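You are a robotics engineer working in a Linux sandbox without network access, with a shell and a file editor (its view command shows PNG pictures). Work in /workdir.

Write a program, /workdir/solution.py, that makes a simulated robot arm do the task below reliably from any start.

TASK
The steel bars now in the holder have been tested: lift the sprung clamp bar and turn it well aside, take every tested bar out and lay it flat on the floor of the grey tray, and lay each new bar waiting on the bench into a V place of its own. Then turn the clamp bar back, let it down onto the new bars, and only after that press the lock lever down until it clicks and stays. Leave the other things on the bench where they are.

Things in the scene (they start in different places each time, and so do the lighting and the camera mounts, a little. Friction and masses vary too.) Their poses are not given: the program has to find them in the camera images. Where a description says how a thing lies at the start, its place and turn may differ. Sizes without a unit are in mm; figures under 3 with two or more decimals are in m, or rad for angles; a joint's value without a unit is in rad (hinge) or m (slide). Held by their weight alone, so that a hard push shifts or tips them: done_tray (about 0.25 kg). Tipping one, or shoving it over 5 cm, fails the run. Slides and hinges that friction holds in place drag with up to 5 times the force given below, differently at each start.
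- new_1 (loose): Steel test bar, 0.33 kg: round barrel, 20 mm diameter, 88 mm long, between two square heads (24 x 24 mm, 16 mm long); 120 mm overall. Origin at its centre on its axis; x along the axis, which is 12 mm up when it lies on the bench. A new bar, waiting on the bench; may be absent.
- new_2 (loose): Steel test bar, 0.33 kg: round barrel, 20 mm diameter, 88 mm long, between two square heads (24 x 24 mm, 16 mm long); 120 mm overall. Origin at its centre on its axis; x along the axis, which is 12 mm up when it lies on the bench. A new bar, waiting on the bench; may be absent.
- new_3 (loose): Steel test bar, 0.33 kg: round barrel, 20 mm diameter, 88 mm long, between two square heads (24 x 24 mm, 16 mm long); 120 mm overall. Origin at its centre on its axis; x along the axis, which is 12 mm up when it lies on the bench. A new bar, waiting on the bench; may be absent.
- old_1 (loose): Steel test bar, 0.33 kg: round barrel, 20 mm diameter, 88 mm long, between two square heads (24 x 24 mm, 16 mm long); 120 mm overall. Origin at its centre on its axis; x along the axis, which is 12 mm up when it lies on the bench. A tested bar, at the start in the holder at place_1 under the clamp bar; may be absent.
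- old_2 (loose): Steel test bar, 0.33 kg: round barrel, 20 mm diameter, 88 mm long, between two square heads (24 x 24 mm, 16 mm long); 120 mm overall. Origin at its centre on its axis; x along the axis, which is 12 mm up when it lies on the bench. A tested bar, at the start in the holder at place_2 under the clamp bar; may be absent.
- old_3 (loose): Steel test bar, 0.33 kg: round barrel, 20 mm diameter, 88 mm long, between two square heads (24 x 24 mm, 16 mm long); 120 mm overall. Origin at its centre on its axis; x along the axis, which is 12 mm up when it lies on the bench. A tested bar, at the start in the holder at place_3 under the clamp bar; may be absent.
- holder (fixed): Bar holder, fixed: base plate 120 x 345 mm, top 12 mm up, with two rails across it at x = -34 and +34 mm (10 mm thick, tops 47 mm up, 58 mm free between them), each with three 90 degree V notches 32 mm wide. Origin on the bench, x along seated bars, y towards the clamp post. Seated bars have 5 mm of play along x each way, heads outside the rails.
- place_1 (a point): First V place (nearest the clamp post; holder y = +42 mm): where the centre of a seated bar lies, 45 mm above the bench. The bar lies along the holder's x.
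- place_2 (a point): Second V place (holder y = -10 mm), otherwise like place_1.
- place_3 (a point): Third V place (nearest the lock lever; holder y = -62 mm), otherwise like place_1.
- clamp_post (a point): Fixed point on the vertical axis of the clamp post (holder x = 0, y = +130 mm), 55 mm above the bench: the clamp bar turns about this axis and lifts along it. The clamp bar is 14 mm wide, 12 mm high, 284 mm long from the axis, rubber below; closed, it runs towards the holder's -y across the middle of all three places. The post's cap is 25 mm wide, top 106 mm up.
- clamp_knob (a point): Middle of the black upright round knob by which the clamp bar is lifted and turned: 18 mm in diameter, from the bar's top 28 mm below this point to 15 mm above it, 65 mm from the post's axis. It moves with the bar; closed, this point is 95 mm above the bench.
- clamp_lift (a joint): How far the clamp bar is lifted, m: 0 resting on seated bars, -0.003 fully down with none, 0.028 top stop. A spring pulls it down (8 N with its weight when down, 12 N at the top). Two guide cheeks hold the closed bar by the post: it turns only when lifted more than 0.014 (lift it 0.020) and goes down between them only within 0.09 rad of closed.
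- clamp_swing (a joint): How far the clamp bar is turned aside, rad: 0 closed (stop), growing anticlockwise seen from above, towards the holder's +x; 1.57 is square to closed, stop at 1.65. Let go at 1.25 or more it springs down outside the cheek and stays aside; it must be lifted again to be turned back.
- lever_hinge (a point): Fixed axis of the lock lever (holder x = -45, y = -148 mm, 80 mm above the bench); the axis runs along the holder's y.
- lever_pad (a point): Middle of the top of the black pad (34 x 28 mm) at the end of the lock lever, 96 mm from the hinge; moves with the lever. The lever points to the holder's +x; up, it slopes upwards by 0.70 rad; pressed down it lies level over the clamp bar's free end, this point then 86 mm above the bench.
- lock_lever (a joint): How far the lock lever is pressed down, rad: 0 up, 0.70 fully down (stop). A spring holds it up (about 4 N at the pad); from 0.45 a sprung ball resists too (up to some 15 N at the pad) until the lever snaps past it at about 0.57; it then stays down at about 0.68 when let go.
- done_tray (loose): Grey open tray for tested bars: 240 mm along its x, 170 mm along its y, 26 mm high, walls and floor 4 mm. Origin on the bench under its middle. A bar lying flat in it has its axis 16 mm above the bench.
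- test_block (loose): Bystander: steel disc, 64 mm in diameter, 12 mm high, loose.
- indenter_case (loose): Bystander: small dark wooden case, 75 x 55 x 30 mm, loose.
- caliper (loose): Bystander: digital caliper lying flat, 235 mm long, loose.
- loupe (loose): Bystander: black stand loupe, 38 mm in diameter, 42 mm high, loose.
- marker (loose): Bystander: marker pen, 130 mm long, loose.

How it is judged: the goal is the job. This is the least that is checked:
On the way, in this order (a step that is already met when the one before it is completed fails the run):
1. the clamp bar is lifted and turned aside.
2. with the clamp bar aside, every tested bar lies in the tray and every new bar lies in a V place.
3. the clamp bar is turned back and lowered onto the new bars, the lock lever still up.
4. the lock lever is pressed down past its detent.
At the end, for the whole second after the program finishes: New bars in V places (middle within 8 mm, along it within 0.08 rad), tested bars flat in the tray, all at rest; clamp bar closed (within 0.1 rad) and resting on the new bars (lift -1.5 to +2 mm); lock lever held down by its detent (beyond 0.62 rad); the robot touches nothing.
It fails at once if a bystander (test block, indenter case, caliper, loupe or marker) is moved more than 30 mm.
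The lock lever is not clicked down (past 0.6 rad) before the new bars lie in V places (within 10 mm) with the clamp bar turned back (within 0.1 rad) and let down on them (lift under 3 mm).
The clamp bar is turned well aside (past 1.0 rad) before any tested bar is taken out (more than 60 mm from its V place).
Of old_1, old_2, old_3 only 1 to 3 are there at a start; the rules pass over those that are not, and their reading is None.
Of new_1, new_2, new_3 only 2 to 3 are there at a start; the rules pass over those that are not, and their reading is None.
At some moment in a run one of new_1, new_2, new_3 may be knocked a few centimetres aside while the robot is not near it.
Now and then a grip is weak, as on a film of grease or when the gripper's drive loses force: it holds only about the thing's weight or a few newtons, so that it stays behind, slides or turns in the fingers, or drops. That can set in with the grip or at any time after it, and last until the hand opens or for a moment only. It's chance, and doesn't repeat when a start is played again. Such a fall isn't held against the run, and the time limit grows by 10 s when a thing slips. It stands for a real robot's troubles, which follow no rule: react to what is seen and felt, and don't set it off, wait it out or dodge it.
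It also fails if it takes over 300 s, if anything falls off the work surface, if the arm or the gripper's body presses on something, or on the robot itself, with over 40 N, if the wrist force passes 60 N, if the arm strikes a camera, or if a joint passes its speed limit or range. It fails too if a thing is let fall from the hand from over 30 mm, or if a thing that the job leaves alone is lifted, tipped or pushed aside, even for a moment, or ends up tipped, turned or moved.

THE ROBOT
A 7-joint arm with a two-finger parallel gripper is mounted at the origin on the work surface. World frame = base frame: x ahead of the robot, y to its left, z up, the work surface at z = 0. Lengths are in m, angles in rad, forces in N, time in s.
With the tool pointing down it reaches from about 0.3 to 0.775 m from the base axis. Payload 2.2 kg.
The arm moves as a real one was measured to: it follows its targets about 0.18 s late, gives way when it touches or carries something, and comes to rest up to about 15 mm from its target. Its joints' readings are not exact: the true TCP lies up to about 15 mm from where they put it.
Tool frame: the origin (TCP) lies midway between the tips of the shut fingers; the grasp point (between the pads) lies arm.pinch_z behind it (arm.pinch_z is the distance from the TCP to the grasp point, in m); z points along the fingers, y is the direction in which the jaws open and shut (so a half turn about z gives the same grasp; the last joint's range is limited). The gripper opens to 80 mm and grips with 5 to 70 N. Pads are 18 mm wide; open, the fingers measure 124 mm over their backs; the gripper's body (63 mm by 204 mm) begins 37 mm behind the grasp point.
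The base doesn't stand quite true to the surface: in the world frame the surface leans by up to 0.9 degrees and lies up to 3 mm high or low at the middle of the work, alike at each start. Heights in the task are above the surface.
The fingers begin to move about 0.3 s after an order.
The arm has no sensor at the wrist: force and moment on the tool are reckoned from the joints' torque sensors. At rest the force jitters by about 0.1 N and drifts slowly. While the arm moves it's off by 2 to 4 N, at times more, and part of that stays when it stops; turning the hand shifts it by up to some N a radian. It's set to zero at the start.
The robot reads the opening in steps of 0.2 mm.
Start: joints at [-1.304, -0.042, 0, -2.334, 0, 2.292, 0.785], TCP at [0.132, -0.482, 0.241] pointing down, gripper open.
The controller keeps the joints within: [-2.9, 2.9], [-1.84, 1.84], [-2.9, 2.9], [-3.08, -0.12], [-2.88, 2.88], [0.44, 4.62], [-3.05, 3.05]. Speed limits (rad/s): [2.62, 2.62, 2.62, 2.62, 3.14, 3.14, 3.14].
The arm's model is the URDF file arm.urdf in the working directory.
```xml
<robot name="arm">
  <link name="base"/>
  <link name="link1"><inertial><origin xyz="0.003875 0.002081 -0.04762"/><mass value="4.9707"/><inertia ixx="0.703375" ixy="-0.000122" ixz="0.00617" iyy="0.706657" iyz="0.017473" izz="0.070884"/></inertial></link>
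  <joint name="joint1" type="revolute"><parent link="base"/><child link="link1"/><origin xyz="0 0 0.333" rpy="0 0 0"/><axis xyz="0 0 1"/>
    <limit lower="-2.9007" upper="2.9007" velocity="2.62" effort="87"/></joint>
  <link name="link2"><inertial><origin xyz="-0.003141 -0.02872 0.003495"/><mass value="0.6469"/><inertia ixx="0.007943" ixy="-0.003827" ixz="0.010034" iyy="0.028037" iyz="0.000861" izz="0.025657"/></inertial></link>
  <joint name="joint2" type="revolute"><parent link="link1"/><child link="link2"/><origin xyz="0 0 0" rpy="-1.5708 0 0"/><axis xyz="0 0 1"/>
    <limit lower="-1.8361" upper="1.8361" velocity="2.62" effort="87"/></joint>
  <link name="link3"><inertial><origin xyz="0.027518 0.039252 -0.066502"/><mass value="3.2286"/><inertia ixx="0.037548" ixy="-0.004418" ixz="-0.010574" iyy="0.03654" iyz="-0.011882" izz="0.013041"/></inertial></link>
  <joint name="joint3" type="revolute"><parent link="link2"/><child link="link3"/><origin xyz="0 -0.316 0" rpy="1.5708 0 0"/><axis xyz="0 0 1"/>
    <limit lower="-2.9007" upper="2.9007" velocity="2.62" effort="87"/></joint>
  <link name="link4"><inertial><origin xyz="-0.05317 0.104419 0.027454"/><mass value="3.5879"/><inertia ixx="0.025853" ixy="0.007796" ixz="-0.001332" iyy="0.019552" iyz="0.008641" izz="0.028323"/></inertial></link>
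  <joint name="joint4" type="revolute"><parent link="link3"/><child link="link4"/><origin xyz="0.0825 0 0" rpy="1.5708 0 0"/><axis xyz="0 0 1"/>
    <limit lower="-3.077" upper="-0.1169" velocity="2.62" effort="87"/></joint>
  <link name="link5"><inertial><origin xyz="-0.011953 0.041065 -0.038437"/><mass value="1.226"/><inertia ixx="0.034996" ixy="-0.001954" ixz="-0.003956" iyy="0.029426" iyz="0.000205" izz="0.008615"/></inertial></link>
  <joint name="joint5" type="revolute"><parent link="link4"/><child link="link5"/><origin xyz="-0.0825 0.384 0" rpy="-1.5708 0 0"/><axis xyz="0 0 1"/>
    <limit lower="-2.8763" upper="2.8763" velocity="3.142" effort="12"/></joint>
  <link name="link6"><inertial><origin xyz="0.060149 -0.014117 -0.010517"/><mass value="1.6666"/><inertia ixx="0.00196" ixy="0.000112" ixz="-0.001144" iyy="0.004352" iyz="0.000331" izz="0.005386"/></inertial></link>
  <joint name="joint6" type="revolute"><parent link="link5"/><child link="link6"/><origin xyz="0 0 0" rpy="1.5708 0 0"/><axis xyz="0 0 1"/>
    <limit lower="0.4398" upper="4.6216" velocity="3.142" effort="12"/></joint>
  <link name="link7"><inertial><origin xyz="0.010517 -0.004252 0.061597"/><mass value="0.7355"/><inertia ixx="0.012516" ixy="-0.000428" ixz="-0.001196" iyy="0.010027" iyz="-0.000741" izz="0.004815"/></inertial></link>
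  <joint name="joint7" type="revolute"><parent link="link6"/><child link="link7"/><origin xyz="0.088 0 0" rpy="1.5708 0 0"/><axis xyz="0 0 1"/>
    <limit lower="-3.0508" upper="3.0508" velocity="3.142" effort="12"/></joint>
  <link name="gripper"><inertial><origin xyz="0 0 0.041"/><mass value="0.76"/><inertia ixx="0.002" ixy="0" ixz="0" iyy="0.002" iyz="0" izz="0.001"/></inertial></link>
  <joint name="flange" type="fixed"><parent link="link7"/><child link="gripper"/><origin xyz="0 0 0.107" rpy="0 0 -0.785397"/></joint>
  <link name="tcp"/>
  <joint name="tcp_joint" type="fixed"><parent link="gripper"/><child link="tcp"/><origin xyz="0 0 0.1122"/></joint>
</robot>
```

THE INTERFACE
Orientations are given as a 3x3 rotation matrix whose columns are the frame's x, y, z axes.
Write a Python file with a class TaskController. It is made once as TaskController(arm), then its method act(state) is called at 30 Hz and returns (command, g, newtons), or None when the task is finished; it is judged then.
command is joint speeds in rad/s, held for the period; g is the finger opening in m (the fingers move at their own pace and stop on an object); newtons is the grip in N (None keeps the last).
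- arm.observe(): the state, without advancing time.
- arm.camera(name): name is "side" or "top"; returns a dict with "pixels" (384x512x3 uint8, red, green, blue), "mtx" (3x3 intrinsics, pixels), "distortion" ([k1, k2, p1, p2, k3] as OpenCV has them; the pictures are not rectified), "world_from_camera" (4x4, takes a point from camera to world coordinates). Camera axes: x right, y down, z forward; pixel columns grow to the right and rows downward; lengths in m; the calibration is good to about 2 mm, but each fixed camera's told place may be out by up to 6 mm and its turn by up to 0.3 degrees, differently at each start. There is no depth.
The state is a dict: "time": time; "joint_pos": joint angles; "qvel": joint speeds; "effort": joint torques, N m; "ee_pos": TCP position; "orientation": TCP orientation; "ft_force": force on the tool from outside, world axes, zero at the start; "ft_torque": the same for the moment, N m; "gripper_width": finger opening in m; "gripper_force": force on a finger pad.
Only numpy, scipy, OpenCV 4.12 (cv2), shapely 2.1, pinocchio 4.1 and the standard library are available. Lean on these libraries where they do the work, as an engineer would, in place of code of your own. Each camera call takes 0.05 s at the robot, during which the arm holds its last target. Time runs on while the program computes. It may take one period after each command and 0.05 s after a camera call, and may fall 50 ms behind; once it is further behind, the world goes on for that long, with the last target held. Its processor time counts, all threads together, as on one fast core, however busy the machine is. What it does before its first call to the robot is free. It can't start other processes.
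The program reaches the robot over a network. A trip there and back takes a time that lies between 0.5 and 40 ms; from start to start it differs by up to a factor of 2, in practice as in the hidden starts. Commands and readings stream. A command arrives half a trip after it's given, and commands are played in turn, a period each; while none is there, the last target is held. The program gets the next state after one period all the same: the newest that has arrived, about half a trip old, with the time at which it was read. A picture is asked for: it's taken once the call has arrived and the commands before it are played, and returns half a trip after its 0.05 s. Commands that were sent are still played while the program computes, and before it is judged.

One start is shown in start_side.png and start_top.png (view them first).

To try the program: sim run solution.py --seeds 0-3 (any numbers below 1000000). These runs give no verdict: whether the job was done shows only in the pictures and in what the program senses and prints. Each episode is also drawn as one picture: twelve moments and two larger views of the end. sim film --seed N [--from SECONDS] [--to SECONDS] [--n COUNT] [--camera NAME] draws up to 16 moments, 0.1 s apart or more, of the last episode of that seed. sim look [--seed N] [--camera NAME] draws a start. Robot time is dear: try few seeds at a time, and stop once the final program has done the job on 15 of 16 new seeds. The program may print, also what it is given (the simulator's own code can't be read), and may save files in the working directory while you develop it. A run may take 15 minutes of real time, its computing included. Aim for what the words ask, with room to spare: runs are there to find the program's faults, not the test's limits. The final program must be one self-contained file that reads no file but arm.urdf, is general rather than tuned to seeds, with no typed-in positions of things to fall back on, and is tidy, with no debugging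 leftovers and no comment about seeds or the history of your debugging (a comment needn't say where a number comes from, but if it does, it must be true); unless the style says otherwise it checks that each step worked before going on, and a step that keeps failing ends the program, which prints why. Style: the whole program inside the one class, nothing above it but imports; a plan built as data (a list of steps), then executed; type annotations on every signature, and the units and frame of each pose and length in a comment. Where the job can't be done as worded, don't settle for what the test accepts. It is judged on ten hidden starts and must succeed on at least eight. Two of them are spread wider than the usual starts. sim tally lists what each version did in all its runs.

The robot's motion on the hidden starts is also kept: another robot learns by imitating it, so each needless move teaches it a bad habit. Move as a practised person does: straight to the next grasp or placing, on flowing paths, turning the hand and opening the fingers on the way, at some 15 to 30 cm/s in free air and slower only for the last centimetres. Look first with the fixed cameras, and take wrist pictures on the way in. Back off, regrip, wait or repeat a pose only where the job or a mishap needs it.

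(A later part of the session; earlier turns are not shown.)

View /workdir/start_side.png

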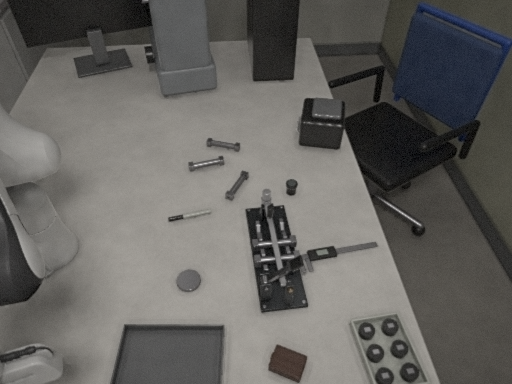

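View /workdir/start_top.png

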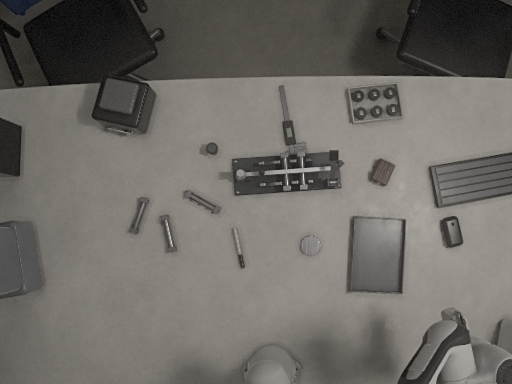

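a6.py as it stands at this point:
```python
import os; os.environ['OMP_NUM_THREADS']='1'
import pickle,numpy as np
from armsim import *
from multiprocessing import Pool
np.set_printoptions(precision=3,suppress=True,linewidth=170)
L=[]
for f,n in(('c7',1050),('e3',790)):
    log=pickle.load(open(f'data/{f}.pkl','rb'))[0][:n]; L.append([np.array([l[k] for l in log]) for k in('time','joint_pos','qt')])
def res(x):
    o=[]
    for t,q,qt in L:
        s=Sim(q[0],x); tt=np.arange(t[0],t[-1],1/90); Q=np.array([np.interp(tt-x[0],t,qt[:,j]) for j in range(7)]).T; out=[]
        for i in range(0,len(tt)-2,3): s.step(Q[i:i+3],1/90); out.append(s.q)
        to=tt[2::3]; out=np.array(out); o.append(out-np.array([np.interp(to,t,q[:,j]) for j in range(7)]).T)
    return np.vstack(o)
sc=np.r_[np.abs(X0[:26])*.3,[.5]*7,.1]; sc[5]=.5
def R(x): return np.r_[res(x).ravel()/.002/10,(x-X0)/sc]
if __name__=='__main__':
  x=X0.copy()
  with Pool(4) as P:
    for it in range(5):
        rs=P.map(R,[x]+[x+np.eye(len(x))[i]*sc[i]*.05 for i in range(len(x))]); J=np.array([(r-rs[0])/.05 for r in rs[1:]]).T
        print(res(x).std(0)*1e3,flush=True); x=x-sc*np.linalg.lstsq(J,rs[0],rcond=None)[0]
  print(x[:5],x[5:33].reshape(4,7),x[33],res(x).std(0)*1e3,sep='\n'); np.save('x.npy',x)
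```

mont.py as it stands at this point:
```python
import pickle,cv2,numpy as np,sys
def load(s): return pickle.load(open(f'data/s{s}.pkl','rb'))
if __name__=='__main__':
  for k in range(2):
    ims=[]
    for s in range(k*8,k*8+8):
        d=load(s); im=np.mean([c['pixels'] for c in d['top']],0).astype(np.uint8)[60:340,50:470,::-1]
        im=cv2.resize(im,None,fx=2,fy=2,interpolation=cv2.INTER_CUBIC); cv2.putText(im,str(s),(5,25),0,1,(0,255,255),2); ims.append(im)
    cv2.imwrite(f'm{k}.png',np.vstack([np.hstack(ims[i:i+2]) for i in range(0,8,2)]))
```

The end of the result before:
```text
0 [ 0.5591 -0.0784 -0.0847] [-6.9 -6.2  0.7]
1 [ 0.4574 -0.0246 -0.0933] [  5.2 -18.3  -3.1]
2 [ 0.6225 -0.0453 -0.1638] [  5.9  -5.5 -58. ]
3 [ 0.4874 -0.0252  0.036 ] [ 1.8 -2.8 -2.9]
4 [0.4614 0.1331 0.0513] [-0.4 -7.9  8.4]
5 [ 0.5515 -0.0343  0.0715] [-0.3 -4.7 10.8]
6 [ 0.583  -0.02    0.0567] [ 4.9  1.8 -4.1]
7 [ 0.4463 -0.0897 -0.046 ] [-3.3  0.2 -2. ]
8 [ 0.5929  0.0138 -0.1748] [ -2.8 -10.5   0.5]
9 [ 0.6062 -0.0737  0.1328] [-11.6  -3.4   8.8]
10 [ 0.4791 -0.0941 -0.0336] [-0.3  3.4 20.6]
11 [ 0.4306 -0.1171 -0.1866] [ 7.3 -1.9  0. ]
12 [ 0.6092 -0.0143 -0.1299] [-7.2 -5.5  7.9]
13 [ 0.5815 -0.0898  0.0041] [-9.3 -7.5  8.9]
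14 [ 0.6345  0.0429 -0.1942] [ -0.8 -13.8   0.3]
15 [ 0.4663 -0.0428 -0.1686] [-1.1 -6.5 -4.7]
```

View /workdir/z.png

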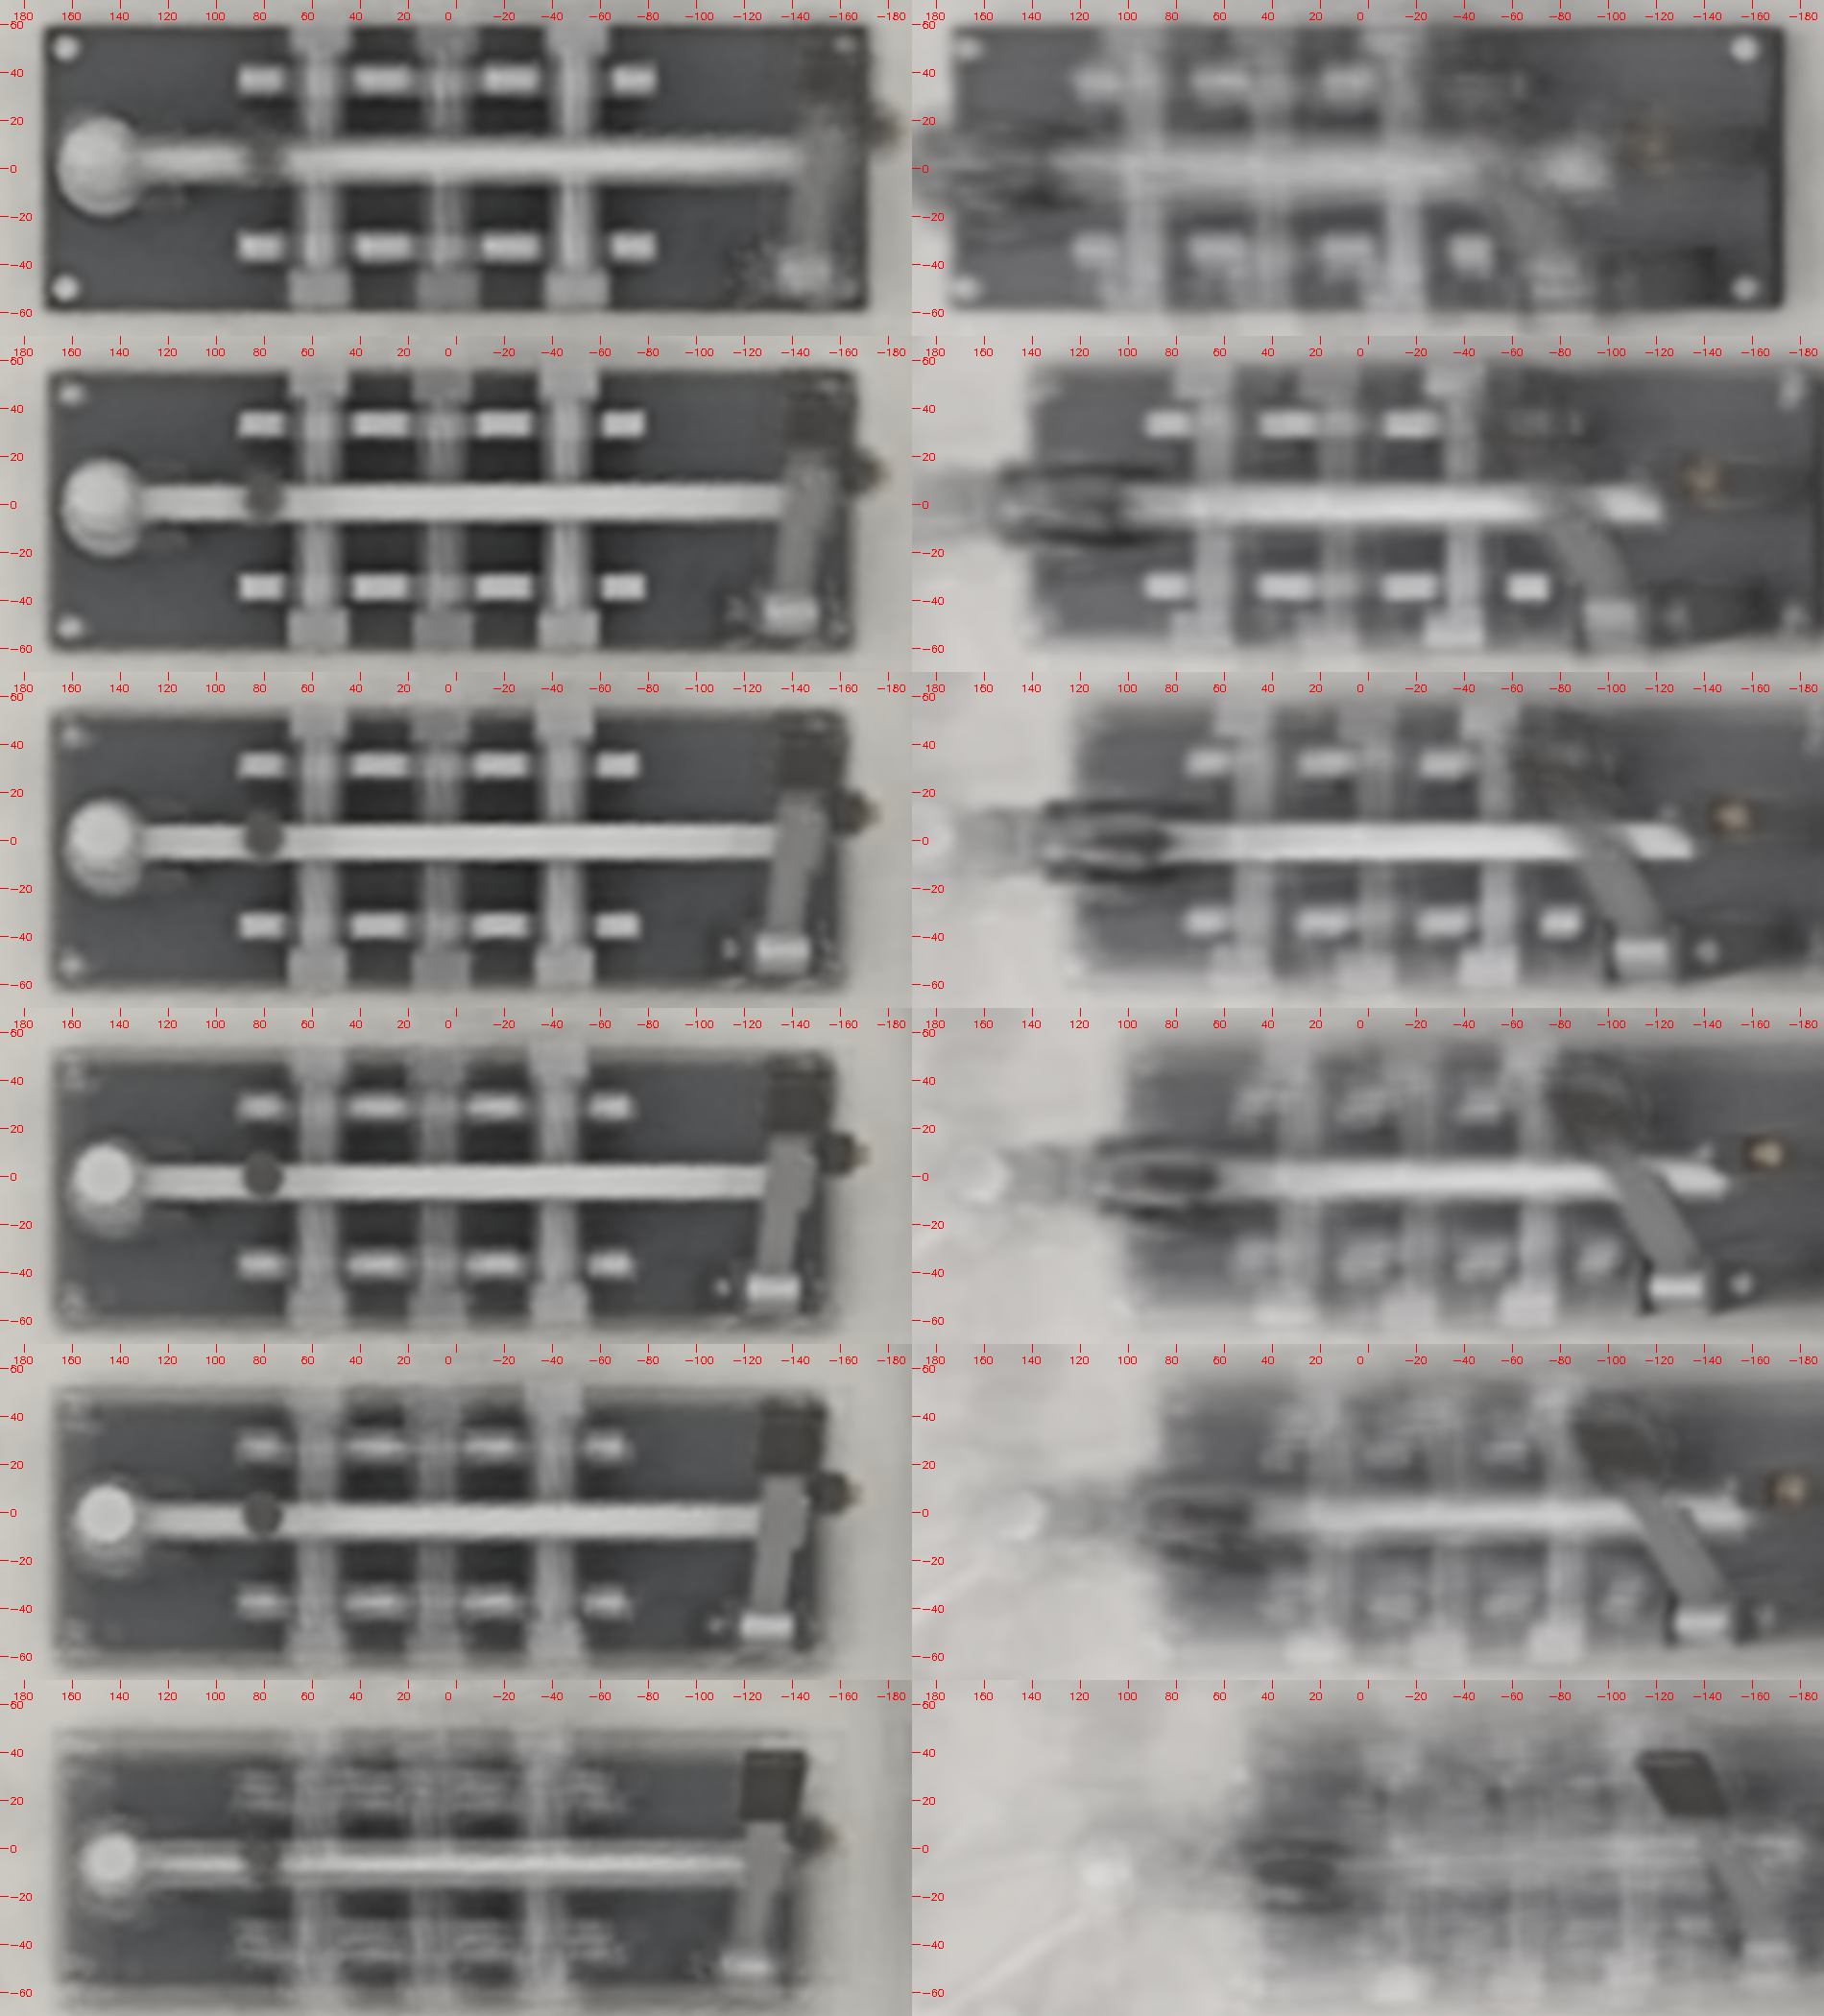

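```bash
cd /workdir; mkdir -p src; cat > src/a_head.py <<'E'
from collections import Counter, deque
from collections.abc import Callable, Generator, Sequence
from dataclasses import dataclass
from functools import partial
from itertools import product
from typing import Any

import cv2
import numpy as np
import pinocchio as pin
from scipy.optimize import approx_fprime, least_squares, linear_sum_assignment


class TaskController:
    """Exchanges the tested bars in the holder for new ones and locks the clamp.

    Lengths are in m, angles in rad, forces in N, times in s. Unless a comment says otherwise,
    places are in the bench frame: the world frame as the top camera sees it, levelled so that
    the bench is z = 0.
    A pose is (x, y, z, yaw, pitch): a turn about z, then about the new y. A bar's pose is that
    of its middle, x along it. The hand's pose is that of the grasp point, with x along the pads,
    y across the jaws and z up the hand.
    A mesh is an (n, 4, 4) array of quads: four corners (x, y, z, label), anticlockwise from
    outside. Quads with the same label have the same colour in a picture.
    """

    Motion = Generator[None, None, Any]  # yields once per control period

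    class Mishap(Exception):
        """A step did not have the effect it should have."""

    @dataclass(eq=False)
    class Bar:
        pose: np.ndarray  # bench frame
        tested: bool
        shadow: np.ndarray  # shift (x, y) of its shadow per unit of height
        checked: bool = True  # seen at this pose since it was last handled

    @dataclass
    class View:
        image: np.ndarray  # rectified: brightness and two amplified colour differences
        matrix: np.ndarray  # 3x4, bench frame to pixels
        eye: np.ndarray  # the camera's place, bench frame
        hidden: np.ndarray  # pixels that the arm may cover

    @dataclass
    class Step:
        name: str
        run: Callable[[], Generator[None, None, Any]]

    # Calibration of this robot, from pictures of its hand and from touching the bench.
    JOINT_OFFSET = np.array([-0.4, 5.3, 4.0, -5.9, 28.2, -9.0, 0.0]) * 1e-3  # true minus read, rad
    BENCH_TILT = np.array([-0.0006, -0.0140, 0.0])  # rotation vector, world frame, rad
    BENCH_HEIGHT = -0.0059  # under the base axis, world frame, m
    CAP_CENTRE = np.array([0.0876, 0.0725, -0.0004])  # dark disc on the wrist, link6 frame, m
    CAP_SLOPE, CAP_RADIUS = 0.162, 0.0338  # rad about link6's z; m
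    CAMERA_DOUBT = np.repeat([0.0033, 0.0027], 3)  # spread of a told camera pose: m, rad

    # The arm's servo, fitted to recorded motion (per joint, or along and about world axes).
    PERIOD, LAG = 1 / 30, 0.117  # s
    JOINT_STIFFNESS = np.array([40.0, 31.0, 47.0, 27.0, 40.0, 25.0, 6.0])  # N m/rad
    JOINT_DAMPING = np.array([4.7, 6.3, 5.1, 6.2, 3.8, 2.1, 0.4])  # N m s/rad
    TOOL_STIFFNESS = np.repeat([375.0, 17.0], 3)  # N/m, N m/rad
    TOOL_DAMPING = np.repeat([30.0, 2.3], 3)  # N s/m, N m s/rad
    FRICTION = np.array([0.75, 1.07, 0.8, 1.1, 0.9, 0.6, 0.46])  # N m
    SAG = np.array([0.31, 0.81, 0.21, -0.61, 0.1, 0.0, -0.15])  # uncompensated torque, N m

    # The holder, in its own frame (m).
    PLACE_Y, SEAT_Z = (0.042, -0.010, -0.062), 0.045
    POST = np.array([0.0, 0.130, 0.0])
    HINGE = np.array([-0.045, -0.148, 0.080])
    KNOB_RADIUS, KNOB_Z = 0.065, 0.092  # where the knob is held: from the post, above the bench
    LEVER_SLOPE = 0.70  # rad, when up
    ASIDE = 1.50  # rad of swing
    # Over the outer places the hand's long body would meet the post or the raised lever, so
    # there a bar is held by a head: (m along the holder's x from its middle, hand's pitch).
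    PLACE_GRIP = ((-0.054, 0.0), (0.0, 0.0), (0.054, 0.25))
    BAR_WEIGHT = 3.2  # N

    # The arm's outline, as balls swept between points: (joint, point in its frame in m, radius).
    ARM_OUTLINE = (
        ((1, (0, 0, -0.30), 0.11), (1, (0, 0, 0), 0.11)),
        ((2, (0, 0, -0.07), 0.08), (2, (0, 0, 0.07), 0.08)),
        ((2, (0, 0, 0), 0.09), (3, (0.02, 0, -0.05), 0.08), (4, (0, 0, 0), 0.085)),
        ((4, (0, 0, -0.055), 0.07), (4, (0, 0, 0.055), 0.07)),
        ((4, (0, 0, 0), 0.085), (5, (0, 0, -0.25), 0.07), (5, (0, 0.08, -0.11), 0.045),
         (5, (0, 0.07, 0), 0.06), (6, (0, 0, 0), 0.06), (7, (0, 0, -0.02), 0.06),
         (7, (0, 0, 0.07), 0.05)),
    )
E
cat > src/c_geom.py <<'E'

    # ---------------------------------------------------------------- shapes

    @staticmethod
    def frame(pose: Sequence[float]) -> np.ndarray:
        """The 4x4 transform of a pose."""
        return pin.SE3(pin.rpy.rpyToMatrix(0.0, float(pose[4]), float(pose[3])),
                       np.array(pose[:3], float)).homogeneous

    @staticmethod
    def apply(transform: np.ndarray, points: np.ndarray | Sequence[float]) -> np.ndarray:
        """Points or a mesh, moved by a 4x4 transform."""
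        moved = np.array(points, float)
        moved[..., :3] = moved[..., :3] @ transform[:3, :3].T + transform[:3, 3]
        return moved

    @staticmethod
    def prism(outline: np.ndarray, low: float, high: float, label: int) -> np.ndarray:
        """An upright prism over a convex outline (m, anticlockwise): its sides, then its ends."""
        n = len(outline)
        corners = np.vstack([np.c_[outline, np.full(n, z)] for z in (low, high)])
        ends = [(0, i, i + 1, i + 2) for i in range(1, n - 2, 2)]
        faces = [(i, (i + 1) % n, (i + 1) % n + n, i + n) for i in range(n)]
        faces += [end[::-1] for end in ends] + [np.add(end, n) for end in ends]
        labels = label + np.minimum(np.arange(len(faces)), n)
        return np.dstack([corners[np.array(faces)], np.tile(labels[:, None], 4)])

    def box(self, x: Sequence[float], y: Sequence[float], z: Sequence[float],
            label: int = 1) -> np.ndarray:
        """A box between the given bounds (m); takes five labels."""
        outline = np.array([(x[0], y[0]), (x[1], y[0]), (x[1], y[1]), (x[0], y[1])])
        return self.prism(outline, z[0], z[1], label)

    def rod(self, x: float, y: float, radius: float, z: Sequence[float], label: int,
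            sides: int = 8) -> np.ndarray:
        """An upright cylinder (m); takes sides + 1 labels."""
        angles = (np.arange(sides) + 0.5) * 2 * np.pi / sides
        outline = (x, y) + 1.03 * radius * np.c_[np.cos(angles), np.sin(angles)]
        return self.prism(outline, z[0], z[1], label)

    def build_shapes(self) -> None:
        """Meshes of the parts, each in its own frame (m), lower parts first."""
        lying = self.frame((0, 0, 0, 0, np.pi / 2))
        barrel = self.apply(lying, self.rod(0, 0, 0.010, (-0.044, 0.044), 200, 12)[:12])
        heads = [self.box((x, x + 0.016), (-0.012, 0.012), (-0.012, 0.012), 212)
                 for x in (-0.060, 0.044)]
        self.bar_shape = np.vstack([barrel, *heads])

        parts = [self.box((-0.060, 0.060), (-0.190, 0.155), (0, 0.012), 1)]
        parts += [self.rod(x, y, 0.005, (0.012, 0.015), 6, 6)
                  for x, y in product((-0.050, 0.050), (-0.180, 0.145))]
        for x in (-0.039, 0.029):
            parts.append(self.box((x, x + 0.010), (-0.094, 0.074), (0.012, 0.031), 1))
            for y in self.PLACE_Y:
                left, right = x, x + 0.010
                parts.append(np.array([
                    [(left, y + a, za, label), (right, y + a, za, label),
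                     (right, y + b, zb, label), (left, y + b, zb, label)]
                    for a, za, b, zb, label in ((0, 0.031, 0.016, 0.047, 13),
                                                (-0.016, 0.047, 0, 0.031, 14))]))
            for land in ((0.058, 0.074), (0.006, 0.026), (-0.046, -0.026), (-0.094, -0.078)):
                parts.append(self.box((x, x + 0.010), land, (0.031, 0.047), 15)[[1, 3, 5]])
        self.base_shape = np.vstack(parts)

        self.post_shape = np.vstack([
            self.rod(0, 0.130, 0.019, (0.012, 0.072), 20),
            self.rod(0, 0.130, 0.0125, (0.072, 0.106), 29),
            self.box((-0.016, 0.016), (0.096, 0.112), (0.012, 0.066), 38)])
        self.bracket_shape = np.vstack([
            self.box((-0.056, -0.034), (-0.166, -0.130), (0.012, 0.088), 43),
            self.box((-0.051, -0.039), (-0.159, -0.137), (0.086, 0.089), 48),
            self.rod(0.010, -0.174, 0.008, (0.012, 0.095), 53)])
        self.clamp_shape = np.vstack([
            self.box((-0.007, 0.007), (-0.284, -0.015), (0.055, 0.067), 62),
            self.rod(0, -self.KNOB_RADIUS, 0.009, (0.067, 0.110), 67)])
        self.lever_shape = np.vstack([
            self.box((0.008, 0.100), (-0.008, 0.008), (-0.004, 0.004), 76),
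            self.box((0.079, 0.113), (-0.014, 0.014), (-0.002, 0.006), 81)])

        self.tray_shape = np.vstack([
            self.box((-0.120, 0.120), (-0.085, 0.085), (0, 0.004), 90)[-1:],
            *[self.box((x, x + 0.004), (-0.085, 0.085), (0, 0.026), 95) for x in (-0.120, 0.116)],
            *[self.box((-0.120, 0.120), (y, y + 0.004), (0, 0.026), 95) for y in (-0.085, 0.081)]])

    def clamp_mesh(self, swing: float) -> np.ndarray:
        """The clamp bar with its knob, holder frame."""
        return self.apply(self.frame((*self.POST, swing, 0)), self.clamp_shape)

    def lever_mesh(self, slope: float) -> np.ndarray:
        """The lock lever with its pad, holder frame."""
        return self.apply(self.frame((*self.HINGE, 0, -slope)), self.lever_shape)

    def holder_top(self, swing: float | None, slope: float | None) -> np.ndarray:
        """The parts above the rails, holder frame; a moving part given as None is left out."""
        return np.vstack([self.post_shape, *([] if swing is None else [self.clamp_mesh(swing)]),
                          self.bracket_shape, *([] if slope is None else [self.lever_mesh(slope)])])

    def bar_mesh(self, pose: np.ndarray, eye: np.ndarray | None = None) -> np.ndarray:
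        """A bar at a pose; given a camera's place, its parts are ordered from far to near."""
        mesh = self.apply(self.frame(pose), self.bar_shape)
        if eye is None:
            return mesh
        far, near = mesh[12:18], mesh[18:]
        if np.linalg.norm(far[..., :3] - eye) < np.linalg.norm(near[..., :3] - eye):
            far, near = near, far
        return np.vstack([far, mesh[:12], near])

    def ground_mesh(self) -> np.ndarray:
        """What a bar can lie on besides the bench: the tray and the holder's base."""
        return np.vstack([self.apply(self.tray, self.tray_shape),
                          self.apply(self.holder, self.base_shape)])

    @staticmethod
    def cloud(mesh: np.ndarray, spacing: float = 0.007) -> np.ndarray:
        """Points on a mesh, at most `spacing` (m) apart, leaving out what faces down."""
        points = []
        for a, b, c, d in mesh[..., :3]:
            if (b[0] - a[0]) * (d[1] - a[1]) - (b[1] - a[1]) * (d[0] - a[0]) < -1e-9:
                continue
            u, v = (np.linspace(0, 1, int(np.linalg.norm(p - a) / spacing) + 2) for p in (b, d))
            near, far = a + u[:, None] * (b - a), d + u[:, None] * (c - d)
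            points.append((near + v[:, None, None] * (far - near)).reshape(-1, 3))
        return np.vstack(points)

    @staticmethod
    def hand_boxes(opening: float) -> np.ndarray:
        """The hand as boxes (low corner, high corner), hand frame, m."""
        w = opening / 2
        return np.array([
            [(-0.0095, w, -0.009), (0.0095, w + 0.014, 0.011)],
            [(-0.0095, -w - 0.014, -0.009), (0.0095, -w, 0.011)],
            [(-0.0105, w, 0.011), (0.0105, w + 0.023, 0.037)],
            [(-0.0105, -w - 0.023, 0.011), (0.0105, -w, 0.037)],
            [(-0.023, -0.104, 0.037), (0.023, 0.104, 0.103)],
            [(-0.044, -0.044, 0.095), (0.044, 0.044, 0.300)],
            [(-0.034, -0.100, 0.120), (0.034, 0.0, 0.170)]])
E
cat > src/d_vision.py <<'E'

    # ---------------------------------------------------------------- pictures

    def look(self, name: str) -> View:
        """Takes a picture."""
        shot = self.arm.camera(name)
        self.read(self.arm.observe())
        size = shot["pixels"].shape[:2]
        maps = cv2.initUndistortRectifyMap(shot["mtx"], shot["distortion"], None, shot["mtx"],
                                           size[::-1], cv2.CV_32FC1)
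        image = cv2.cvtColor(shot["pixels"].astype(np.float32), cv2.COLOR_RGB2YCrCb)
        image = cv2.remap(image * np.float32([1, 3, 3]), *maps, cv2.INTER_CUBIC)
        pose = self.alignment[name] @ self.bench_from_world @ shot["world_from_camera"]
        view = self.View(image, shot["mtx"] @ np.linalg.inv(pose)[:3], pose[:3, 3],
                         np.zeros(size, np.uint8))
        self.hide_arm(view, shot["mtx"][0, 0])
        return view

    @staticmethod
    def project(view: View, points: np.ndarray) -> np.ndarray:
        """Pixel (column, row) of points in the bench frame."""
        rays = points[..., :3] @ view.matrix[:, :3].T + view.matrix[:, 3]
        return rays[..., :2] / rays[..., 2:]

    def hide_arm(self, view: View, focal: float) -> None:
        """Marks the pixels that the arm and the hand cover; `focal` in pixels."""
        pin.forwardKinematics(self.model, self.data, self.joints)
        for chain in self.ARM_OUTLINE:
            balls = np.array([(*self.data.oMi[joint].act(np.array(point, float)), radius)
                              for joint, point, radius in chain])
            balls = self.apply(self.bench_from_world, balls)
            balls = np.linspace(balls[:-1], balls[1:], 9).reshape(-1, 4)
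            balls[:, :3] += self.shift
            depths = balls[:, :3] @ view.matrix[2, :3] + view.matrix[2, 3]
            for pixel, radius in zip(self.project(view, balls), focal * balls[:, 3] / depths):
                cv2.circle(view.hidden, pixel.round().astype(int), int(radius) + 2, 1, -1)
        for low, high in self.hand_boxes(self.width):
            corners = np.array(list(product(*zip(low - 0.003, high + 0.003))))
            pixels = self.project(view, self.apply(self.frame(self.hand), corners))
            cv2.fillConvexPoly(view.hidden, cv2.convexHull(pixels.round().astype(np.int32)), 1)

    def paint(self, canvas: np.ndarray, view: View, mesh: np.ndarray, corner: np.ndarray,
              zoom: int) -> np.ndarray:
        """Draws a mesh's labels, in its order, on a magnified window that starts at `corner`."""
        pixels = (self.project(view, mesh) - corner + 0.5) * zoom - 0.5
        a, b = pixels[:, 2] - pixels[:, 0], pixels[:, 3] - pixels[:, 1]
        facing = a[:, 0] * b[:, 1] < a[:, 1] * b[:, 0]
        for quad, label in zip((pixels[facing] * 16).round().astype(np.int32), mesh[facing, 0, 3]):
            cv2.fillConvexPoly(canvas, quad, label, cv2.LINE_8, 4)
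        return canvas

    def comparer(self, view: View, around: np.ndarray, under: np.ndarray, over: np.ndarray,
                 blur: float = 0.7, margin: int = 5) -> Callable[[np.ndarray], np.ndarray]:
        """A function that tells how the picture differs from a drawing of a mesh.

        Every label gets the colour that suits it best, so the lighting need not be known.
        Only pixels within `margin` of the mesh `around` count. The mesh `under` is drawn
        first; what the mesh `over` or the arm covers is left out.
        """
        zoom = 4
        pixels = self.project(view, around).reshape(-1, 2)
        limit = np.array(view.hidden.shape[::-1])
        corner = np.clip(pixels.min(0) - margin, 0, limit - 2).astype(int)
        end = np.clip(pixels.max(0) + margin + 2, corner + 2, limit).astype(int)
        window = np.s_[corner[1]:end[1], corner[0]:end[0]]
        width, height = end - corner
        near, covered = (
            cv2.dilate(self.paint(np.zeros((height, width), np.uint8), view, mesh, corner, 1),
                       cv2.getStructuringElement(cv2.MORPH_ELLIPSE, (2 * grow + 1,) * 2))
            for mesh, grow in ((around, margin), (over, 1)))
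        used = (near > 0) & (covered == 0) & (view.hidden[window] == 0)
        seen = cv2.GaussianBlur(view.image[window], (0, 0), blur)[used]
        ramps = (np.argwhere(used) / (height, width) - 0.5).astype(np.float32)
        backdrop = self.paint(np.zeros((height * zoom, width * zoom), np.uint8), view, under,
                              corner, zoom)
        cells = np.kron(np.arange(height * width).reshape(height, width), np.ones((zoom, zoom), int))

        def difference(mesh: np.ndarray) -> np.ndarray:
            labels = self.paint(backdrop.copy(), view, mesh, corner, zoom)
            present = np.bincount(labels.ravel(), minlength=256) > 0
            count = int(present.sum())
            column = cv2.LUT(labels, (present.cumsum() - 1).astype(np.uint8))
            shares = np.bincount((cells * count + column).ravel(), minlength=height * width * count)
            shares = shares.reshape(height, width, count).astype(np.float32) / zoom ** 2
            shares = cv2.GaussianBlur(shares, (0, 0), np.hypot(blur, 0.3))
            design = np.hstack([shares.reshape(height, width, count)[used], ramps])
            rest = seen - seen.sum(0) / max(len(seen), 1)
            colours = np.linalg.solve(design.T @ design + 0.1 * np.eye(count + 2), design.T @ rest)
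            return (rest - design @ colours).ravel()

        return difference

    @staticmethod
    def fit(misfit: Callable[[np.ndarray], np.ndarray], start: np.ndarray, steps: np.ndarray,
            rounds: int = 7) -> np.ndarray:
        """Parameters near `start` that minimise a misfit; `steps` each move it by about 1 mm."""
        def scaled(units: np.ndarray) -> np.ndarray:
            return np.r_[misfit(start + (units - 10) * steps), units - 10]

        def slopes(units: np.ndarray) -> np.ndarray:
            shifted = units - 0.5
            return approx_fprime(shifted, scaled, 1.0).reshape(-1, len(units))

        best = least_squares(scaled, np.full(len(start), 10.0), slopes, loss="soft_l1",
                             f_scale=8.0, max_nfev=rounds, xtol=0.004)
        return start + (best.x - 10) * steps

    def plan_view(self, view: View, image: np.ndarray, centre: Sequence[float], yaw: float,
                  cells: int, cell: float) -> tuple[np.ndarray, np.ndarray]:
        """A square of a picture as if seen straight down, its rows running along `yaw`.

        Also returns the 4x3 map from its (column, row, 1) to the bench frame; `cell` in m.
        """
        half = cell * (cells - 1) / 2
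        layout = self.frame((*centre, yaw, 0)) @ [[cell, 0, -half], [0, cell, -half],
                                                  [0, 0, 0], [0, 0, 1]]
        flags = cv2.INTER_LINEAR | cv2.WARP_INVERSE_MAP
        return cv2.warpPerspective(image, view.matrix @ layout, (cells, cells), flags=flags,
                                   borderMode=cv2.BORDER_REPLICATE), layout

    @staticmethod
    def patch_mean(image: np.ndarray, size: tuple[int, int], at: tuple[float, float]) -> np.ndarray:
        """For every cell, the mean over a rectangle whose middle lies `at` cells from it."""
        return cv2.warpAffine(cv2.blur(image, size), np.float32([[1, 0, -at[0]], [0, 1, -at[1]]]),
                              image.shape[::-1])

    @staticmethod
    def in_reach(points: np.ndarray) -> np.ndarray:
        """Whether points (bench frame) lie where the hand can work, in front of the robot."""
        return (np.abs(np.hypot(points[..., 0], points[..., 1]) - 0.53) < 0.27) & (points[..., 0] > 0.1)

    # ---------------------------------------------------------------- finding things

    def find_rectangle(self, view: View, length: float, breadth: float, height: float,
                       taken: np.ndarray) -> np.ndarray:
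        """Pose of the rectangle (m) that is darker than its surroundings on all four sides."""
        cell, best = 0.005, (-np.inf, np.zeros(5))
        bright = np.log(view.image[..., 0].clip(10))
        for yaw in np.arange(-np.pi / 2, np.pi / 2, 0.07):
            plan, layout = self.plan_view(view, bright, (0.5, 0, height), yaw, 230, cell)
            edges = []
            for axis, across, along in ((0, length, breadth), (1, breadth, length)):
                slope = cv2.Sobel(plan, cv2.CV_32F, 1 - axis, axis, scale=0.25).clip(-0.35, 0.35)
                size = (3, int(along / cell) // 2 * 2 - 1)[::1 - 2 * axis]
                edges += [sign * self.patch_mean(slope, size, np.roll((sign * across / cell / 2, 0), axis))
                          for sign in (-1, 1)]
            score = np.min(edges, 0) + np.mean(edges, 0)
            row, column = np.unravel_index(score.argmax(), score.shape)
            x, y = (layout @ (column, row, 1))[:2]
            if score.max() > best[0] and self.in_reach(np.array([x, y])) and np.all(
                    np.linalg.norm(taken - (x, y), axis=1) > 0.12):
                best = (score.max(), np.array([x, y, 0, yaw, 0]))
        if best[0] < 0.1:
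            raise self.Mishap(f"nothing of {length} by {breadth} m is to be seen")
        return best[1]

    def fit_flat(self, view: View, mesh: np.ndarray, pose: np.ndarray,
                 blurs: Sequence[float]) -> np.ndarray:
        """Refines the place and yaw of a mesh that stands on the bench."""
        def misfit(flat: np.ndarray) -> np.ndarray:
            return compare(self.apply(self.frame((*flat[:2], 0, flat[2], 0)), mesh))

        for blur in blurs:
            compare = self.comparer(view, self.apply(self.frame(pose), mesh), mesh[:0], mesh[:0], blur, 3)
            flat = self.fit(misfit, pose[[0, 1, 3]], np.array([0.001, 0.001, 0.008]), 5)
            pose = np.array([*flat[:2], 0, flat[2], 0])
        return pose

    def seat(self, place: int, along: float = 0.0) -> np.ndarray:
        """Pose of a bar seated in a V place, `along` (m) off its middle."""
        centre = self.apply(self.holder, (along, self.PLACE_Y[place], self.SEAT_Z))
        return np.array([*centre, self.holder_yaw, 0])

    def find_holder(self, top: View, side: View) -> None:
        """Finds the holder and the tested bars in it, and aligns the side camera on it."""
        plate = self.find_rectangle(top, 0.345, 0.120, 0.012, np.empty((0, 2)))
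        empty = np.vstack([self.base_shape, self.holder_top(0.0, self.LEVER_SLOPE)])
        poses = [np.array([*self.apply(self.frame(plate), (sign * 0.0175, 0, 0)),
                           (plate[3] - sign * np.pi / 2 + np.pi) % (2 * np.pi) - np.pi, 0])
                 for sign in (1, -1)]
        meshes = [self.apply(self.frame(pose), empty) for pose in poses]
        compare = self.comparer(top, np.vstack(meshes), empty[:0], empty[:0], 1.5)
        pose = poses[np.argmin([np.linalg.norm(compare(mesh)) for mesh in meshes])]
        pose = self.fit_flat(top, empty, pose, (1.5,))

        def brightness(y: float) -> float:
            spots = np.array([(x, y, 0.056) for x in (-0.052, -0.050, -0.02, 0.02, 0.050, 0.052)])
            pixels = self.project(top, self.apply(self.frame(pose), spots))
            return float(np.median([cv2.getRectSubPix(top.image, (3, 3), pixel)[..., 0].mean()
                                    for pixel in pixels]))

        plate_level = np.mean([brightness(y) for y in (0.016, -0.036, -0.105)])
        contrast = np.array([brightness(y) for y in self.PLACE_Y]) - plate_level
        places = np.flatnonzero(contrast > 0.5 * contrast.max())
        seated = [self.bar_mesh(np.array([0, self.PLACE_Y[i], self.SEAT_Z, 0, 0])) for i in places]
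        full = np.vstack([self.base_shape, *seated, self.holder_top(0.0, self.LEVER_SLOPE)])
        pose = self.fit_flat(top, full, pose, (0.7,))
        self.holder, self.holder_yaw = self.frame(pose), float(pose[3])
        self.bars = [self.Bar(self.seat(i), True, np.zeros(2)) for i in places]
        seen = self.fit_flat(side, full, pose, (2.5, 0.8))
        self.alignment["side"] = self.holder @ np.linalg.inv(self.frame(seen))
        self.dbg = contrast, seen - pose

    def resting(self, pose: np.ndarray, support: np.ndarray) -> np.ndarray:
        """The pose, at this place and yaw, in which a bar rests on the points `support`."""
        local = self.apply(np.linalg.inv(self.frame((*pose[:2], 0, pose[3], 0))), support)
        along, across, height = local[(np.abs(local[:, :2]) < (0.058, 0.0095)).all(1)].T
        height = height + np.where(np.abs(along) > 0.046, 0.012, np.sqrt(1e-4 - across ** 2))
        along, height = np.r_[along, -0.058, 0.058], np.r_[height, 0.012, 0.012]
        slopes = np.linspace(-0.8, 0.8, 81)
        middles = (height + slopes[:, None] * along).max(1)
        best = np.argmin(middles + 0.001 * np.abs(slopes))
        return np.array([*pose[:2], middles[best], pose[3], np.arctan(slopes[best])])

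    def fit_bar(self, views: Sequence[View], bar: Bar, free: Sequence[int] = (0, 1, 3),
                blurs: Sequence[float] = (0.7,)) -> tuple[Bar, float]:
        """Refines the `free` entries of a bar's pose.

        Also returns the share of the pictures' contrast there that the bar explains, or NaN if
        too little of it is in sight.
        """
        def drawing(view: TaskController.View, pose: np.ndarray, shadow: np.ndarray) -> np.ndarray:
            mesh = self.bar_mesh(pose, view.eye)
            cast = mesh.copy()
            cast[..., :2] += (mesh[..., 2:3] - floor) * shadow
            cast[..., 2:] = floor, 199
            return np.vstack([cast, mesh]) if floor < 0.01 else mesh

        def unpack(values: np.ndarray) -> tuple[np.ndarray, np.ndarray]:
            pose = bar.pose.copy()
            pose[list(free)] = values[:-2]
            return pose, values[-2:]

        def misfit(values: np.ndarray) -> np.ndarray:
            return np.concatenate([compare(drawing(view, *unpack(values)))
                                   for view, compare in zip(views, comparers)])

        floor = bar.pose[2] - 0.012
        under = self.ground_mesh()
        under = under[np.linalg.norm(under[..., :2].mean(1) - bar.pose[:2], axis=1) < 0.27]
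        over = np.vstack([self.apply(self.holder, self.holder_top(self.swing, self.lever)),
                          *[self.bar_mesh(other.pose) for other in self.bars
                            if np.linalg.norm(other.pose[:2] - bar.pose[:2]) > 0.02]])
        values = np.r_[bar.pose[list(free)], bar.shadow]
        steps = np.r_[np.array([0.001, 0.001, 0.001, 0.02, 0.02])[list(free)], 0.08, 0.08]
        for blur in blurs:
            comparers = [self.comparer(view, self.bar_mesh(unpack(values)[0]), under, over, blur, 4)
                         for view in views]
            if sum(len(compare(under[:0])) for compare in comparers) < 900:
                return bar, np.nan
            if not bar.shadow.any() and floor < 0.01 and blur == blurs[0]:
                trials = [values + np.r_[-0.004 * way, np.zeros(len(free) - 2), 0.55 * way]
                          for way in np.array(list(product((-1, 0, 1), repeat=2)))]
                values = trials[np.argmin([np.linalg.norm(misfit(trial)) for trial in trials])]
            values = self.fit(misfit, values, steps)
        without = np.concatenate([compare(under[:0]) for compare in comparers])
        pose, shadow = unpack(values)
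        return self.Bar(pose, bar.tested, shadow), 1 - np.sum(misfit(values) ** 2) / np.sum(without ** 2)

    def bar_candidates(self, view: View, centre: Sequence[float], radius: float) -> list[np.ndarray]:
        """Poses within `radius` (m) of `centre` where edges run as on a bar, the best first."""
        cell = 0.003
        cells = int(2 * (radius + 0.09) / cell)
        bright = np.log(view.image[..., 0].clip(10))
        clear = 1 - cv2.dilate(view.hidden, np.ones((3, 3))).astype(np.float32)
        peaks = []
        for yaw in np.arange(0, np.pi, np.pi / 24):
            plan, layout = self.plan_view(view, np.dstack([bright, clear]), (*centre, 0.02), yaw, cells, cell)
            along, across = (np.abs(cv2.Sobel(plan[..., 0], cv2.CV_32F, *order))
                             for order in ((1, 0), (0, 1)))
            lengthwise = (across - along) / (np.hypot(along, across) + 0.25) * plan[..., 1]
            flanks = [self.patch_mean(lengthwise, (13, 3), at) for at in product((-7, 7), (-3, 3))]
            beyond = [self.patch_mean(lengthwise, (9, 9), (at, 0)) for at in (-24, 24)]
            score = np.mean(flanks, 0) + np.min(flanks, 0) - np.maximum(*beyond)
            for row, column in np.argwhere((score > 0.5) & (score == cv2.dilate(score, np.ones((15, 15))))):
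                point = layout @ (column, row, 1)
                if self.in_reach(point) and np.linalg.norm(point[:2] - centre) < radius:
                    peaks.append((score[row, column], *point[:2], 0.012, yaw, 0))
        found: list[np.ndarray] = []
        for peak in sorted(peaks, reverse=True):
            if all(np.hypot(*(pose[:2] - peak[1:3])) > 0.025 for pose in found):
                found.append(np.array(peak[1:]))
                self.dbg2.append(peak[0])
        return found
E
cat > tv.py <<'E'
import os; os.environ['OMP_NUM_THREADS']='1'; os.environ['OPENBLAS_NUM_THREADS']='1'
import time,pickle,sys
src=''.join(open('src/'+f).read() for f in('a_head.py','c_geom.py','d_vision.py'))
exec(src+'''
    def __init__(self,arm):
        self.arm=arm; self.model=pin.buildModelFromUrdf('arm.urdf'); self.data=self.model.createData(); self.build_shapes()
        self.bench_from_world=pin.SE3(pin.exp3(self.BENCH_TILT),np.array([0,0,self.BENCH_HEIGHT])).inverse().homogeneous
        self.alignment=dict(top=np.eye(4),side=np.eye(4)); self.shift=np.zeros(3); self.swing=0.; self.lever=.7; self.dbg2=[]
    def read(self,s):
        self.joints=s['joint_pos']+self.JOINT_OFFSET; self.width=s['gripper_width']; R=s['orientation']; self.hand=np.r_[s['ee_pos']+[-.006,0,0.003],np.arctan2(R[1,0],R[0,0]),0]
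''')
cv2.setNumThreads(1)
np.set_printoptions(precision=3,suppress=True,linewidth=170)
class A:
    def __init__(s,d,k=0): s.d=d; s.k=k
    def camera(s,n): return s.d[n][s.k] if isinstance(s.d[n],list) else s.d[n]
    def observe(s): return s.d['state']
if __name__=='__main__':
  for s in range(16):
    c=TaskController(A(pickle.load(open(f'data/s{s}.pkl','rb')))); t=[time.process_time()]; T=lambda:t.append(time.process_time())
    top,side=c.look('top'),c.look('side');T(); c.find_holder(top,side);T()
    p=c.find_rectangle(top,.24,.17,.02,c.holder[None,:2,3]); p2=c.fit_flat(top,c.tray_shape,p,(1.,)); c.tray=c.frame(p2);T()
    side=c.look('side')
    cand=c.bar_candidates(top,(.45,0.),.6);T()
    print(s,c.holder[:2,3],round(c.holder_yaw,3),c.dbg[0],c.dbg[1]*1e3,'tray',p2,(p2-p)*1e3)
    for p,sc in zip(cand,c.dbg2):
        l=c.apply(np.linalg.inv(c.holder),p[:3])
        if abs(l[0])<.07 and abs(l[1]+.017)<.18: continue
        b,g=c.fit_bar([top],c.Bar(p,False,np.zeros(2)),blurs=(1.3,.7)); b2,g2=c.fit_bar([side],b)
        print('    %.2f gain %.2f %.2f'%(sc,g,g2),b.pose[[0,1,3]],b.shadow,((b.pose-p)*1e3)[[0,1,3]].round(1),((b2.pose-b.pose)*1e3)[[0,1,3]].round(1))
    T();print('   t',np.diff(t))
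E
python tv.py
```

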